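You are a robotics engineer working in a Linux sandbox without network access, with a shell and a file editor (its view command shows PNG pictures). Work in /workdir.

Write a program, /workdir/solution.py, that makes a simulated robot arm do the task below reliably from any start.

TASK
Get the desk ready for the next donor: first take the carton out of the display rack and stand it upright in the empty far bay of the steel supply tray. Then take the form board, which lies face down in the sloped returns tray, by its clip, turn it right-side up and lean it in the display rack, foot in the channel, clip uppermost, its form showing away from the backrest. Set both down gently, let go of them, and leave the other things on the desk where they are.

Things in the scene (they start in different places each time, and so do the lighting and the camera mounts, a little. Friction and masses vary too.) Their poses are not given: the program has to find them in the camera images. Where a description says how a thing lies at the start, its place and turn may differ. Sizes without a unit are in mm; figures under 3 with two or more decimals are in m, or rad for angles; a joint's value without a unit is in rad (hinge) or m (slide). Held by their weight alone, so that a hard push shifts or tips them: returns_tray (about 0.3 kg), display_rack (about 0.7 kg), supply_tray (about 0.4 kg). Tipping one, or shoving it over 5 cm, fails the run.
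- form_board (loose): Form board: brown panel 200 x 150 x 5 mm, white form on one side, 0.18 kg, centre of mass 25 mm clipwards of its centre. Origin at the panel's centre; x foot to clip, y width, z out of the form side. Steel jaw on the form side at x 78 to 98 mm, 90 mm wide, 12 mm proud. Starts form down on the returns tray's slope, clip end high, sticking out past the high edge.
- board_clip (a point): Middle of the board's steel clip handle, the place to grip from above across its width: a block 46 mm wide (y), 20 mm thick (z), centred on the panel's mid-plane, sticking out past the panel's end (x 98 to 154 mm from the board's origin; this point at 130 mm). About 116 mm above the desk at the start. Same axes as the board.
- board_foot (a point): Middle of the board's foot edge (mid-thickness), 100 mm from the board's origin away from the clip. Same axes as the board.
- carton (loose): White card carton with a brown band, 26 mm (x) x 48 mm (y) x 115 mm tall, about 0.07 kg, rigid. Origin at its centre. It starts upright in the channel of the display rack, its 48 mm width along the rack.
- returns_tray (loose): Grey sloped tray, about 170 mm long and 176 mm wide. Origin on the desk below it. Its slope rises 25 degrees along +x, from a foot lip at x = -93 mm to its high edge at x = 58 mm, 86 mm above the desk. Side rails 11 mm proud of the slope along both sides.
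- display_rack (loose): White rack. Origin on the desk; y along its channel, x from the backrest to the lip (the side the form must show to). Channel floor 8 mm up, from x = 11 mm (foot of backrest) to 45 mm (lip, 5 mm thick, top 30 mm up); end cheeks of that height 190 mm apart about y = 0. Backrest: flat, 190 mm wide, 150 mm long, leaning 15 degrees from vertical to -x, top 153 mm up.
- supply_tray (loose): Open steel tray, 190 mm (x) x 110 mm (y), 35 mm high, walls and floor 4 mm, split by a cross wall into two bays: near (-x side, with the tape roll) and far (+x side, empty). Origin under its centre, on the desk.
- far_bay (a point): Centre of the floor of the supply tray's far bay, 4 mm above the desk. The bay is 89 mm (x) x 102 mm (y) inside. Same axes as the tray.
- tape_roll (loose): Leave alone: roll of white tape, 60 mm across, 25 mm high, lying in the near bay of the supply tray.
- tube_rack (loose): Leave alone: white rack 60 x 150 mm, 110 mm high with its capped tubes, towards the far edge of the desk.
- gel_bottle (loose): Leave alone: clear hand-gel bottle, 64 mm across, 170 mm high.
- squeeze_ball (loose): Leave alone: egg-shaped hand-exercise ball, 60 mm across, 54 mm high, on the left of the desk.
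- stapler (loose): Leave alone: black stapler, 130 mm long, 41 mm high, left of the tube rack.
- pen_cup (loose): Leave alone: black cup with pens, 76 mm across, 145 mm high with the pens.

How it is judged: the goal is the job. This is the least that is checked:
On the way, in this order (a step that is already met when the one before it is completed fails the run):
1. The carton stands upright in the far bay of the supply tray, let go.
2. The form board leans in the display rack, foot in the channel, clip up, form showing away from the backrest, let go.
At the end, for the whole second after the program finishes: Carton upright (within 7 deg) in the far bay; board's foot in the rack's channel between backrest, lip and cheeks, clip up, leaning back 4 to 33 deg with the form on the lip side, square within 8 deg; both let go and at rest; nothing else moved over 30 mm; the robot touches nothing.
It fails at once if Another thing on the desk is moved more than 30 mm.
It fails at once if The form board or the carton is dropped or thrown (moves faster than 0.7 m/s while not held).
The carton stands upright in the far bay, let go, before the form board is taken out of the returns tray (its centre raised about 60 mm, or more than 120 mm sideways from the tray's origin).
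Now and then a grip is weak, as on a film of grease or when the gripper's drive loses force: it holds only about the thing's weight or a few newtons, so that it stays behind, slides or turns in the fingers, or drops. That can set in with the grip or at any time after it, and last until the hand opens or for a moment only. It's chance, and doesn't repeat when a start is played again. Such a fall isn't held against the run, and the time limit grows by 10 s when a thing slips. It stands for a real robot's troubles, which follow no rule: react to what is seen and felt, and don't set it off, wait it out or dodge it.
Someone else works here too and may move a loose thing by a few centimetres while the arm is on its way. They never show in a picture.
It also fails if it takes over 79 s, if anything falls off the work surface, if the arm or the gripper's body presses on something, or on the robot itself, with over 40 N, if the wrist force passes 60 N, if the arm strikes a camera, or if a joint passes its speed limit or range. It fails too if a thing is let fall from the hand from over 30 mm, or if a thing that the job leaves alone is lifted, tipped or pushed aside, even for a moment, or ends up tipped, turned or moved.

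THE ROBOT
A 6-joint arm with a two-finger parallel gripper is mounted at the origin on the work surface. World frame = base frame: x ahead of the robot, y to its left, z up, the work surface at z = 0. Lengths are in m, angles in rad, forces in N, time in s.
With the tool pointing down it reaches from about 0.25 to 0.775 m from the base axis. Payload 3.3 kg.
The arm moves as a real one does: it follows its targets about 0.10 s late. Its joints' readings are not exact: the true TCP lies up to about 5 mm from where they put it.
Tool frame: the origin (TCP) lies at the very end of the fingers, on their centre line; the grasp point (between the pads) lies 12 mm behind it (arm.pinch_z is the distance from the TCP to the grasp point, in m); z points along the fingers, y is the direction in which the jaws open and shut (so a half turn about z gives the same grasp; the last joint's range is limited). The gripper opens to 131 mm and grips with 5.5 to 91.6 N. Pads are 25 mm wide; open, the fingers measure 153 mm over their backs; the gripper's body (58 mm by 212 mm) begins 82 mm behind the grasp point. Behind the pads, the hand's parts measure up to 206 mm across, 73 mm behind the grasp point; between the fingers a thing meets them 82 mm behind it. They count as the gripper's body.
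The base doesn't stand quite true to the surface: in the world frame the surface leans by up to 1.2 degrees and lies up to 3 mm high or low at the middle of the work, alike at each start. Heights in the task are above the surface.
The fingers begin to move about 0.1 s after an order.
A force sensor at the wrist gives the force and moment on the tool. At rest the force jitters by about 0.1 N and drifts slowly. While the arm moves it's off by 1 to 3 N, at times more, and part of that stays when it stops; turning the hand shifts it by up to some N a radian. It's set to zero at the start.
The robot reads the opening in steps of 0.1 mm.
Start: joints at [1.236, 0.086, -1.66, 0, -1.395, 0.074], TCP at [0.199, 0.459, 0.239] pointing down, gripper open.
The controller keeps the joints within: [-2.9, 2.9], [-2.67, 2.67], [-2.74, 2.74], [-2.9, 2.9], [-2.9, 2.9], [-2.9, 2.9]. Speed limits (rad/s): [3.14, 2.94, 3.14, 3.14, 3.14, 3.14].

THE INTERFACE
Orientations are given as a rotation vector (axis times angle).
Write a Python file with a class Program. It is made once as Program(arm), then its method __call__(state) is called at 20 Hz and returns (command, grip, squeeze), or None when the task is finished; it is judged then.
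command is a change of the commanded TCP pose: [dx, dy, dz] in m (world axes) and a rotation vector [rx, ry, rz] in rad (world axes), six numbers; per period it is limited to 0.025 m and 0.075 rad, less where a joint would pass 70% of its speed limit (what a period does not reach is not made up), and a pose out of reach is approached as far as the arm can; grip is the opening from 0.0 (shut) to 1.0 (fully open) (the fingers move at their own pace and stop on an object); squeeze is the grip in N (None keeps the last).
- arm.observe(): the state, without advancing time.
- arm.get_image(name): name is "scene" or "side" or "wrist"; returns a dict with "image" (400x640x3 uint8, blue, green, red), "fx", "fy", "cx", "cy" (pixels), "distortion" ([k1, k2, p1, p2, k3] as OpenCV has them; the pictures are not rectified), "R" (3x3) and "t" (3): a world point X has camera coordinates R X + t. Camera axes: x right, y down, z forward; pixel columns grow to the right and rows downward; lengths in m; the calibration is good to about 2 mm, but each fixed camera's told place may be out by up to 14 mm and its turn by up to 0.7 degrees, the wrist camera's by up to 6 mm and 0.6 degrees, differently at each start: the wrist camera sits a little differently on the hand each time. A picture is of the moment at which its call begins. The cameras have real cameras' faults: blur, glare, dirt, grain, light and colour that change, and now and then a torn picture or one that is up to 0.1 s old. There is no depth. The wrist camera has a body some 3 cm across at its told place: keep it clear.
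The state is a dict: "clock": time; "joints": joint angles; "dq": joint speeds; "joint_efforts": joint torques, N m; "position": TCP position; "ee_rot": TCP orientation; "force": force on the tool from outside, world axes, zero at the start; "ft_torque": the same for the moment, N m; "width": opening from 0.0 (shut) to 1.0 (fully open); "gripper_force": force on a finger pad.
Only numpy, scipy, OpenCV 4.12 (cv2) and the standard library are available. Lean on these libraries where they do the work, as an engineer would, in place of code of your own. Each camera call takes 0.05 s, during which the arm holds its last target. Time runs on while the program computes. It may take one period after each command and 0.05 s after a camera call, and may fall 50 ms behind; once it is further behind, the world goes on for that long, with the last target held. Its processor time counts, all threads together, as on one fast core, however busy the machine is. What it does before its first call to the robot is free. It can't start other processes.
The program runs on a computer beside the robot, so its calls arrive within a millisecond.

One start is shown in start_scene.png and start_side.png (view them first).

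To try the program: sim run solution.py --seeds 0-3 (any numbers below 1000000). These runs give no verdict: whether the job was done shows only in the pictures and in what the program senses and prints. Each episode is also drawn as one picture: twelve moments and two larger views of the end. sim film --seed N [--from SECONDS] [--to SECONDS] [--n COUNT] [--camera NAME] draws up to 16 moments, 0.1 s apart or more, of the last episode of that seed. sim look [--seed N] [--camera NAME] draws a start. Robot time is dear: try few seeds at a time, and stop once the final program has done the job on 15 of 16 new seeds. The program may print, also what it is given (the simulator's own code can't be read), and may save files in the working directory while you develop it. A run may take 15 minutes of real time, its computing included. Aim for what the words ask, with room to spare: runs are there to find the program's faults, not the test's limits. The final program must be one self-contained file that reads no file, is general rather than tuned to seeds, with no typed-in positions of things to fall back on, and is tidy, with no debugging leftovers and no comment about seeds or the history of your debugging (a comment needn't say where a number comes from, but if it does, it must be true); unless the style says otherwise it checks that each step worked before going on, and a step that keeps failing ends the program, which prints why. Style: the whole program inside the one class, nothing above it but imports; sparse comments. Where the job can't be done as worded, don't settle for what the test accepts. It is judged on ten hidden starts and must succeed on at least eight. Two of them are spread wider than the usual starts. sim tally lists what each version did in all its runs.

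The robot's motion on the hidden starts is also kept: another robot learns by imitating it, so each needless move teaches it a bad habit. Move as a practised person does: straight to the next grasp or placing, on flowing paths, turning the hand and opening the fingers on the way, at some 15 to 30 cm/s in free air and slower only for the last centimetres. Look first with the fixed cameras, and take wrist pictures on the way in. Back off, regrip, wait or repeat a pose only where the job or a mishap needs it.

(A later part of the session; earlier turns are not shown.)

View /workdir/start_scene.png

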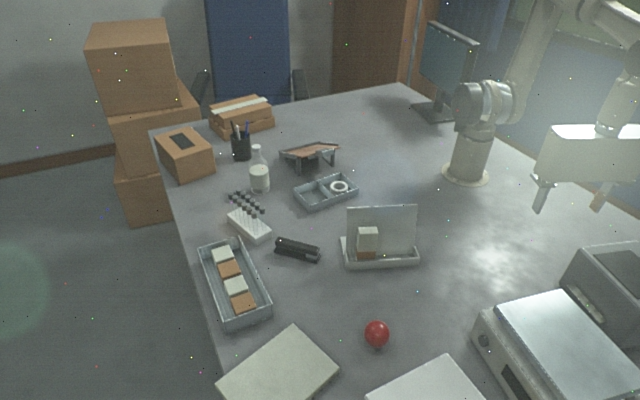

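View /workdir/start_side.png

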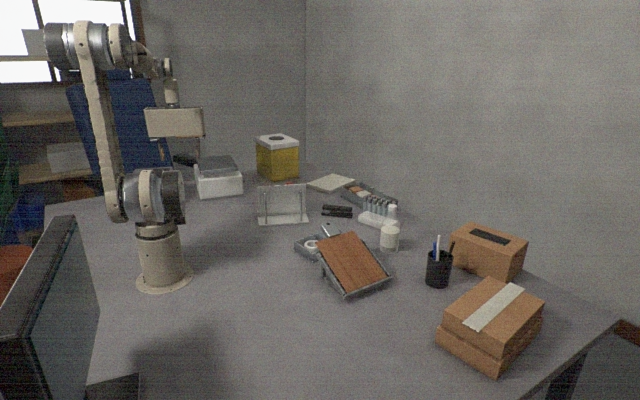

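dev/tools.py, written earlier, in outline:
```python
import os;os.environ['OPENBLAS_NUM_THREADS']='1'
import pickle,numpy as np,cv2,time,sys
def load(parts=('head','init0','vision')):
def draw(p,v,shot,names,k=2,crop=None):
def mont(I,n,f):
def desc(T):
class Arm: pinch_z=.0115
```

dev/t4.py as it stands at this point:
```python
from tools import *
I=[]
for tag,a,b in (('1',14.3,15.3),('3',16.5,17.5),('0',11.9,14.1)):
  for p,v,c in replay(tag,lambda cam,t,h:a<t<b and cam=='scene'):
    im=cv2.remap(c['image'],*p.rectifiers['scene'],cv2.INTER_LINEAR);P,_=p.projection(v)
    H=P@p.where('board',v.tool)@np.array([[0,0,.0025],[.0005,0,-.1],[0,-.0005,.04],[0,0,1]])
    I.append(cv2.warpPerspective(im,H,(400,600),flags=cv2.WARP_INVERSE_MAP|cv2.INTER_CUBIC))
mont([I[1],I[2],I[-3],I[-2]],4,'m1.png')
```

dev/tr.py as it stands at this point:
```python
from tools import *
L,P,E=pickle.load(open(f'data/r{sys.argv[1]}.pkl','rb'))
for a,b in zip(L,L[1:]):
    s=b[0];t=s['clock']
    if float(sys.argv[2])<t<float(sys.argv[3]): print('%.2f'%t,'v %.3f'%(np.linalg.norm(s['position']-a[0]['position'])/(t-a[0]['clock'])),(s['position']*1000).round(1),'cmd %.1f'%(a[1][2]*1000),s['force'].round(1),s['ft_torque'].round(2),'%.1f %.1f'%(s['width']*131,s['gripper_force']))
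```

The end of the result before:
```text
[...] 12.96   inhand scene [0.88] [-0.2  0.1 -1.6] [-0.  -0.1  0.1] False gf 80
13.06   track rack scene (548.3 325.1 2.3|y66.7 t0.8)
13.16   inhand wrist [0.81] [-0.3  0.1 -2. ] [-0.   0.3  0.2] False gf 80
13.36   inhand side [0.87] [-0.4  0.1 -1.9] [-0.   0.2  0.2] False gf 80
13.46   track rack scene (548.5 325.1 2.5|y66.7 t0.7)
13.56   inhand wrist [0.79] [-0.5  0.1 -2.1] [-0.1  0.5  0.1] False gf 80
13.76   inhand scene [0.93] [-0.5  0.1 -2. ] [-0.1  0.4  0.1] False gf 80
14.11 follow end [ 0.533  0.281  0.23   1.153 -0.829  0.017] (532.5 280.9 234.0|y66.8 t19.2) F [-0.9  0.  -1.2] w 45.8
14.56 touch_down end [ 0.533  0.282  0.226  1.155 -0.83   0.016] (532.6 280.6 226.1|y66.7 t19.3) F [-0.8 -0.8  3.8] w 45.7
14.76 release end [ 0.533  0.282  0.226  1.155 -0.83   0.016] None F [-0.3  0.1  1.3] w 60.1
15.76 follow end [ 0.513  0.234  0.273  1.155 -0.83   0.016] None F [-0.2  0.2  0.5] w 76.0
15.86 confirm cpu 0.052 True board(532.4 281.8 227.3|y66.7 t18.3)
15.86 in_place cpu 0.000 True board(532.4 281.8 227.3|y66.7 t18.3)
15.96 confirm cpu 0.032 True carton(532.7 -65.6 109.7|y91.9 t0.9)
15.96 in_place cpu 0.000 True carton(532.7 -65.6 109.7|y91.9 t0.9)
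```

```bash
cd /workdir; cat > dev/t4.py <<'E'
from tools import *
I=[];V={}
for p,v,c in replay('5',lambda cam,t,h:cam!='wrist'):
    V[v.camera]=v
    if v.camera=='side':
        vs=list(V.values());old=p.poses['rack']
        print('%.1f'%p.now,desc(old),[np.round(p.support('rack',[x]),2) for x in vs],*[(round(s,2),desc(T)) for s,T in (p.search_near('rack',vs,old,.056,.2),p.search_near('rack',vs,old,.07,.3,.004))])
        if any(abs(p.now-t)<.12 for t in(5.6,11.7,13.5,15.9,17.5,20.6)):
            I+=[im,draw(p,v,c,['rack','x','board'],3,(310,170,160,140))]
    else: im=draw(p,v,c,['rack','x','board'],3,(215,70,160,140))
mont(I[:12],4,'m1.png')
E
python3 dev/t4.py; python3 dev/tr.py 5 15.8 16.7; python3 dev/tr.py 6 4 4.8
```

View /workdir/m1.png

```text
5.6 (572.8 -318.3 6.0|60.9) [array([ 0.56, 71.37]), array([  0.79, 125.85])] (0.54, '(572.4 -308.1 6.0|63.7)') (0.54, '(572.4 -308.1 6.0|63.7)')
11.7 (572.8 -317.9 5.3|60.9) [array([  0.2 , 104.73]), array([  0.25, 125.17])] (0.09, '(528.8 -249.3 5.3|75.1)') (0.1, '(630.7 -373.2 5.3|76.1)')
12.7 (572.6 -317.7 5.3|60.9) [array([  0.24, 104.65]), array([  0.29, 125.15])] (0.1, '(536.4 -266.9 5.3|46.7)') (0.1, '(630.8 -377.1 5.3|74.2)')
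13.5 (572.7 -317.8 5.3|60.9) [array([  0.2 , 104.64]), array([  0.29, 125.2 ])] (0.09, '(633.0 -355.9 5.3|59.0)') (0.11, '(630.9 -377.1 5.3|74.1)')
14.3 (572.5 -317.7 5.3|60.9) [array([  0.13, 104.63]), array([  0.29, 125.22])] (0.08, '(518.7 -265.0 5.3|74.1)') (0.11, '(626.7 -389.0 5.3|74.1)')
15.1 (572.5 -317.8 5.4|60.9) [array([ 0.33, 74.63]), array([  0.23, 125.14])] (0.35, '(582.2 -265.7 5.4|62.8)') (0.35, '(584.4 -265.7 5.4|61.8)')
15.9 (576.4 -272.8 7.1|64.6) [array([ 0.76, 88.87]), array([  0.65, 122.5 ])] (0.54, '(574.8 -282.9 7.1|61.7)') (0.53, '(574.8 -282.9 7.1|61.7)')
16.7 (574.5 -284.8 5.9|62.8) [array([ 0.86, 90.6 ]), array([  0.93, 122.99])] (0.62, '(572.9 -289.0 5.9|59.9)') (0.62, '(572.9 -289.0 5.9|59.9)')
17.1 (573.9 -285.6 5.8|62.7) [array([ 0.85, 90.52]), array([  0.94, 123.09])] (0.6, '(572.3 -289.8 5.8|59.9)') (0.6, '(572.3 -289.8 5.8|59.9)')
17.5 (573.6 -286.0 5.8|62.7) [array([ 0.85, 90.49]), array([  0.93, 123.15])] (0.6, '(572.0 -290.1 5.8|59.8)') (0.6, '(572.0 -290.1 5.8|59.8)')
18.4 (573.4 -286.2 5.8|62.7) [array([ 0.87, 90.44]), array([  0.96, 123.19])] (0.59, '(571.7 -290.4 5.8|59.8)') (0.59, '(571.7 -290.4 5.8|59.8)')
20.6 (572.8 -287.1 6.0|62.7) [array([ 0.75, 82.06]), array([  0.62, 123.37])] (0.58, '(562.6 -305.1 6.0|63.7)') (0.58, '(562.6 -305.1 6.0|63.7)')
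20.8 (572.7 -287.2 6.1|62.7) [array([ 0.76, 82.02]), array([  0.61, 123.37])] (0.58, '(562.6 -305.2 6.1|63.6)') (0.58, '(562.6 -305.2 6.1|63.6)')
15.82 v 0.080 [ 579.9 -282.7  275.2] cmd 278.0 [ 0.4  0.2 -1.4] [-0.97  0.46  0.07] 45.5 80.0
15.88 v 0.037 [ 580.  -281.1  274.4] cmd 273.7 [ 0.8  0.2 -3. ] [-1.08  0.47  0.05] 45.5 80.0
15.93 v 0.025 [ 580.  -280.5  273.4] cmd 265.8 [-0.6  1.3 -0. ] [-0.87  0.45  0.1 ] 45.5 80.0
16.02 v 0.103 [ 578.3 -285.8  264.7] cmd 258.1 [ 0.5 -0.6 -1.7] [-1.16  0.49  0.  ] 45.5 80.0
16.07 v 0.147 [ 576.  -289.5  258.8] cmd 254.9 [ 0.2 -1.1 -1.2] [-1.2   0.52  0.05] 45.5 80.0
16.12 v 0.155 [ 573.4 -293.7  252.8] cmd 252.3 [ 0.5 -1.9 -1.3] [-1.29  0.57  0.05] 45.5 80.0
16.23 v 0.076 [ 570.7 -299.7  248.9] cmd 251.6 [-3.4 -2.9 20. ] [ 2.86 -1.57  0.64] 45.5 80.0
16.27 v 0.051 [ 569.5 -301.8  248. ] cmd 260.2 [-2.1 -1.4 13.1] [ 2.1  -1.35  0.42] 45.5 80.0
16.32 v 0.008 [ 569.3 -301.9  248.3] cmd 263.2 [ 1.4 -0.1  7.5] [ 0.69 -1.33 -0.12] 45.5 80.0
16.38 v 0.025 [ 569.2 -301.2  249.4] cmd 266.1 [ 1.1 -0.5  0.4] [-0.84 -0.06 -0.08] 45.5 80.0
16.43 v 0.034 [ 568.5 -300.9  250.9] cmd 269.0 [ 0.3 -1.3 -2.9] [-1.36  0.6   0.04] 45.5 80.0
16.48 v 0.055 [ 568.  -300.7  253.6] cmd 272.0 [ 0.3 -1.2 -2.7] [-1.37  0.62  0.06] 45.5 80.0
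16.52 v 0.072 [ 567.8 -300.8  257.2] cmd 272.0 [-0.5 -1.  -1.9] [-1.31  0.61  0.07] 45.5 80.0
16.57 v 0.067 [ 568.  -301.3  260.6] cmd 272.0 [ 0.2 -0.7 -2.6] [-1.24  0.55  0.03] 45.5 80.0
16.62 v 0.043 [ 568.3 -301.6  262.7] cmd 272.0 [-0.2 -1.  -1.3] [-1.24  0.55  0.03] 45.5 80.0
4.01 v 0.000 [526.2 364.9 102.8] cmd 113.7 [-0.2  0.  -0.1] [ 0.02  0.04 -0.  ] 47.7 35.0
4.06 v 0.000 [526.2 364.9 102.8] cmd 113.7 [-0.2 -0.1  0.2] [ 0.01  0.02 -0.01] 47.7 35.0
4.11 v 0.000 [526.2 364.9 102.8] cmd 116.3 [-0.  -0.2  0.3] [ 0.    0.02 -0.01] 47.7 35.0
4.16 v 0.000 [526.2 364.9 102.8] cmd 120.3 [-0.1 -0.1  0. ] [ 0.    0.03 -0.01] 47.7 35.0
4.26 v 0.019 [524.7 363.8 103.1] cmd 127.9 [-0.2  0.  -1.8] [ 0.02 -0.   -0.01] 47.7 35.0
4.31 v 0.057 [523.6 362.9 105.5] cmd 135.7 [-0.5  0.5 -2.7] [-0.02  0.01 -0.  ] 47.7 35.0
4.36 v 0.125 [523.2 362.6 111.7] cmd 150.7 [ 0.1  1.2 -2.9] [ 0.   -0.01 -0.01] 47.8 14.7
4.46 v 0.211 [524.9 363.9 132.7] cmd 169.7 [ 0.4  1.5 -1.4] [ 0.07 -0.06 -0.01] 47.9 3.9
4.51 v 0.221 [525.3 364.2 143.7] cmd 183.7 [-0.3 -0.8 -1.7] [ 0.02 -0.05 -0.  ] 47.6 35.0
4.56 v 0.270 [524.9 363.9 157.2] cmd 204.7 [-0.9 -0.6 -2.5] [ 0.01 -0.   -0.01] 47.6 35.0
4.66 v 0.307 [526.3 364.9 187.9] cmd 225.6 [-0.1 -0.3  1.9] [ 0.06 -0.08 -0.01] 47.6 35.0
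4.71 v 0.250 [526.4 365.  200.4] cmd 239.5 [-0.1  0.3  0.1] [ 0.05 -0.06 -0.01] 47.6 35.0
4.76 v 0.276 [525.2 364.1 214.1] cmd 259.1 [ 1.  0. -1.] [ 0.07  0.03 -0.03] 47.6 35.0
```

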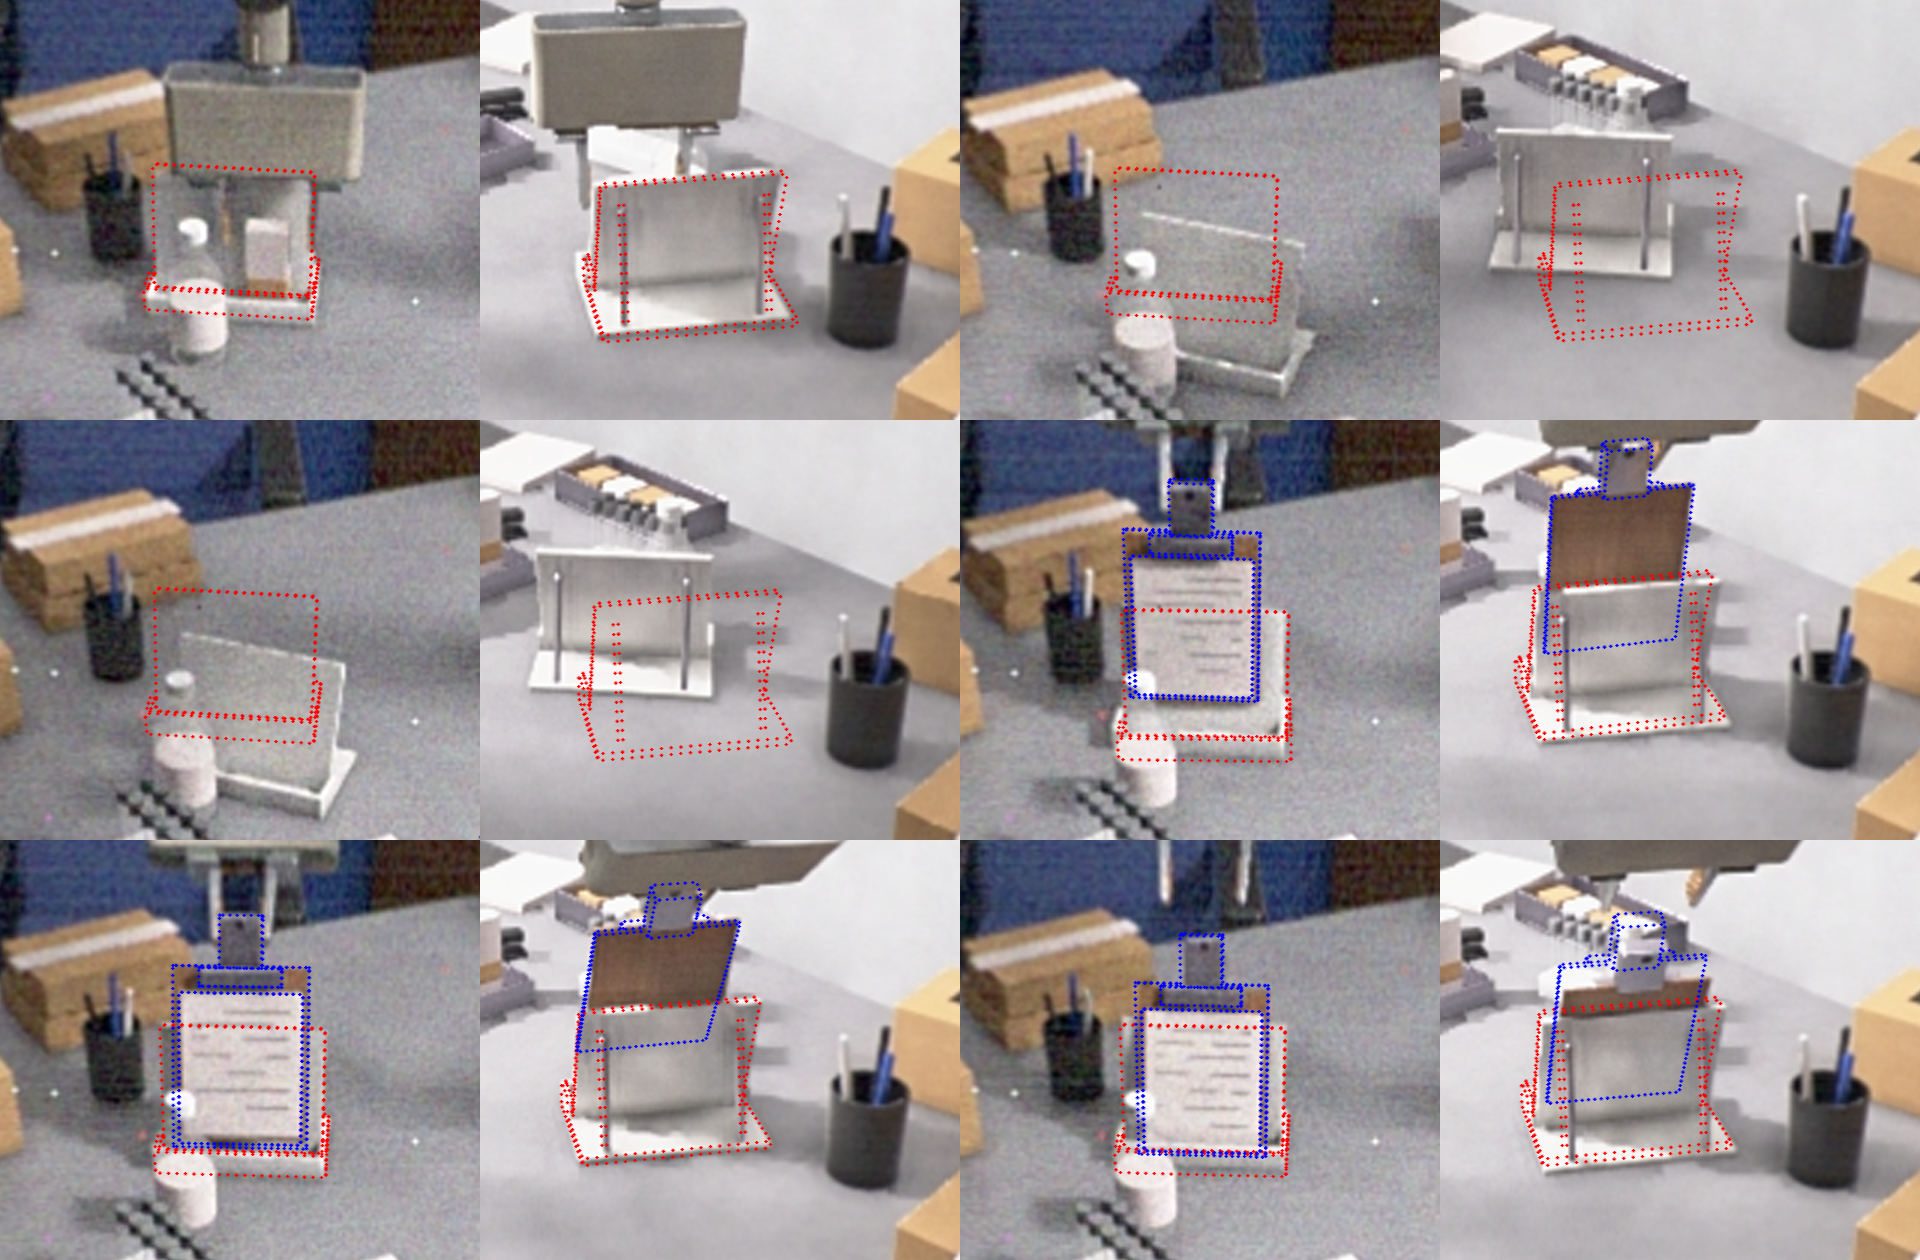

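```bash
cd /workdir; python3 dev/tr.py 5 5.8 7.6; f=$(sim film --seed 5 --from 5.8 --to 7.4 --n 12 --camera scene | grep -o '/workdir.*png'); cp $f m1.png
```

View /workdir/m1.png

```text
5.83 v 0.000 [ 549.7 -271.   101.4] cmd 112.3 [ 0.6 -0.4 -0. ] [-0.06 -0.06  0.01] 49.2 0.0
5.88 v 0.001 [ 549.7 -271.   101.4] cmd 112.3 [ 0.4 -0.6 -0.4] [-0.06 -0.07  0.02] 47.7 34.9
5.92 v 0.000 [ 549.7 -271.   101.4] cmd 112.3 [ 0.9 -0.6  0.3] [-0.09 -0.13  0.02] 47.7 34.9
5.97 v 0.000 [ 549.7 -271.   101.4] cmd 112.4 [ 0.9 -0.6  0.3] [-0.09 -0.12  0.02] 47.7 34.9
6.03 v 0.001 [ 549.7 -271.   101.3] cmd 113.3 [ 1.4 -1.   4. ] [-0.18 -0.31  0.02] 47.7 34.9
6.12 v 0.013 [ 550.1 -269.7  101.3] cmd 115.0 [ 0.3 -5.6 11. ] [-1.22  0.04  0.04] 47.7 34.9
6.17 v 0.062 [ 550.4 -266.6  101.4] cmd 116.5 [  1.9 -10.9   6.9] [-2.21 -0.28  0.08] 47.7 35.0
6.22 v 0.127 [ 550.7 -260.3  101.4] cmd 119.5 [-0.9 -3.7 -1.3] [-0.57  0.07 -0.  ] 47.7 34.9
6.33 v 0.192 [ 552.8 -241.2  103.4] cmd 123.2 [-2.1 -1.1 -1.5] [-0.17  0.05  0.01] 47.7 34.9
6.38 v 0.212 [ 554.9 -231.1  105.7] cmd 125.9 [-0.7 -4.1 -2. ] [-1.01  0.28 -0.04] 47.7 34.9
6.42 v 0.272 [ 557.3 -218.1  108.7] cmd 130.0 [-0.7 -5.8 -3.1] [-1.22  0.35 -0.06] 47.7 34.9
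6.53 v 0.300 [ 561.7 -189.1  115.1] cmd 134.2 [ 0.  -1.9 -3.6] [-0.28  0.3  -0.12] 47.7 34.8
6.58 v 0.248 [ 563.6 -177.1  117.8] cmd 136.9 [-0.2 -4.6 -2.2] [-0.82  0.27 -0.06] 47.7 34.9
6.62 v 0.284 [ 565.8 -163.4  120.6] cmd 141.0 [ 0.9 -2.6 -2. ] [-0.94  0.19 -0.08] 47.7 34.9
6.72 v 0.306 [ 570.5 -133.8  126.6] cmd 145.1 [-0.6 -1.1  1.2] [-0.02 -0.02  0.03] 47.7 34.9
6.78 v 0.245 [ 572.4 -121.9  129.1] cmd 147.9 [-1.9 -2.3 -1.9] [-0.18 -0.02  0.02] 47.7 34.9
6.83 v 0.283 [ 574.2 -108.1  131.6] cmd 151.9 [-0.4 -2.6 -1.9] [-0.22 -0.04 -0.  ] 47.7 34.9
6.92 v 0.296 [576.4 -78.8 135.5] cmd 155.8 [-0.7  0.3 -2. ] [-0.01 -0.01  0.02] 47.7 34.9
6.97 v 0.236 [577.4 -67.2 137.1] cmd 158.2 [-0.3 -1.4 -2.4] [-0.19  0.02  0.  ] 47.7 34.9
7.03 v 0.281 [579.2 -53.4 139.5] cmd 161.5 [ 1.5 -2.  -1.6] [-0.24  0.01  0.02] 47.7 34.9
7.12 v 0.300 [584.1 -24.4 145. ] cmd 164.3 [-1.  -0.9 -0. ] [-0.03 -0.07  0.01] 47.7 34.9
7.17 v 0.245 [586.1 -12.6 147.8] cmd 165.9 [-2.7 -0.6 -0.1] [-0.22  0.    0.02] 47.7 34.9
7.22 v 0.290 [588.3   1.4 150.9] cmd 167.7 [-0.7 -2.9  0.2] [-0.23  0.    0.01] 47.7 34.9
7.33 v 0.299 [593.4  30.6 155.3] cmd 168.4 [0.3 0.  1.1] [-0.03 -0.04  0.02] 47.7 34.9
7.38 v 0.242 [595.1  42.6 156. ] cmd 168.3 [ 1.  -1.4 -0.5] [-0.13 -0.03  0.02] 47.7 34.9
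7.42 v 0.264 [596.8  55.6 156.2] cmd 166.2 [-0.1 -1.8  0.8] [-0.08  0.    0.01] 47.7 34.9
7.53 v 0.221 [599.5  77.5 154.3] cmd 161.9 [-0.2  0.6  0.3] [ 0.06 -0.06  0.01] 47.7 34.9
7.58 v 0.135 [599.5  84.  152.5] cmd 157.8 [ 0.   0.  -0.5] [ 0.01 -0.07  0.02] 47.7 34.9
```

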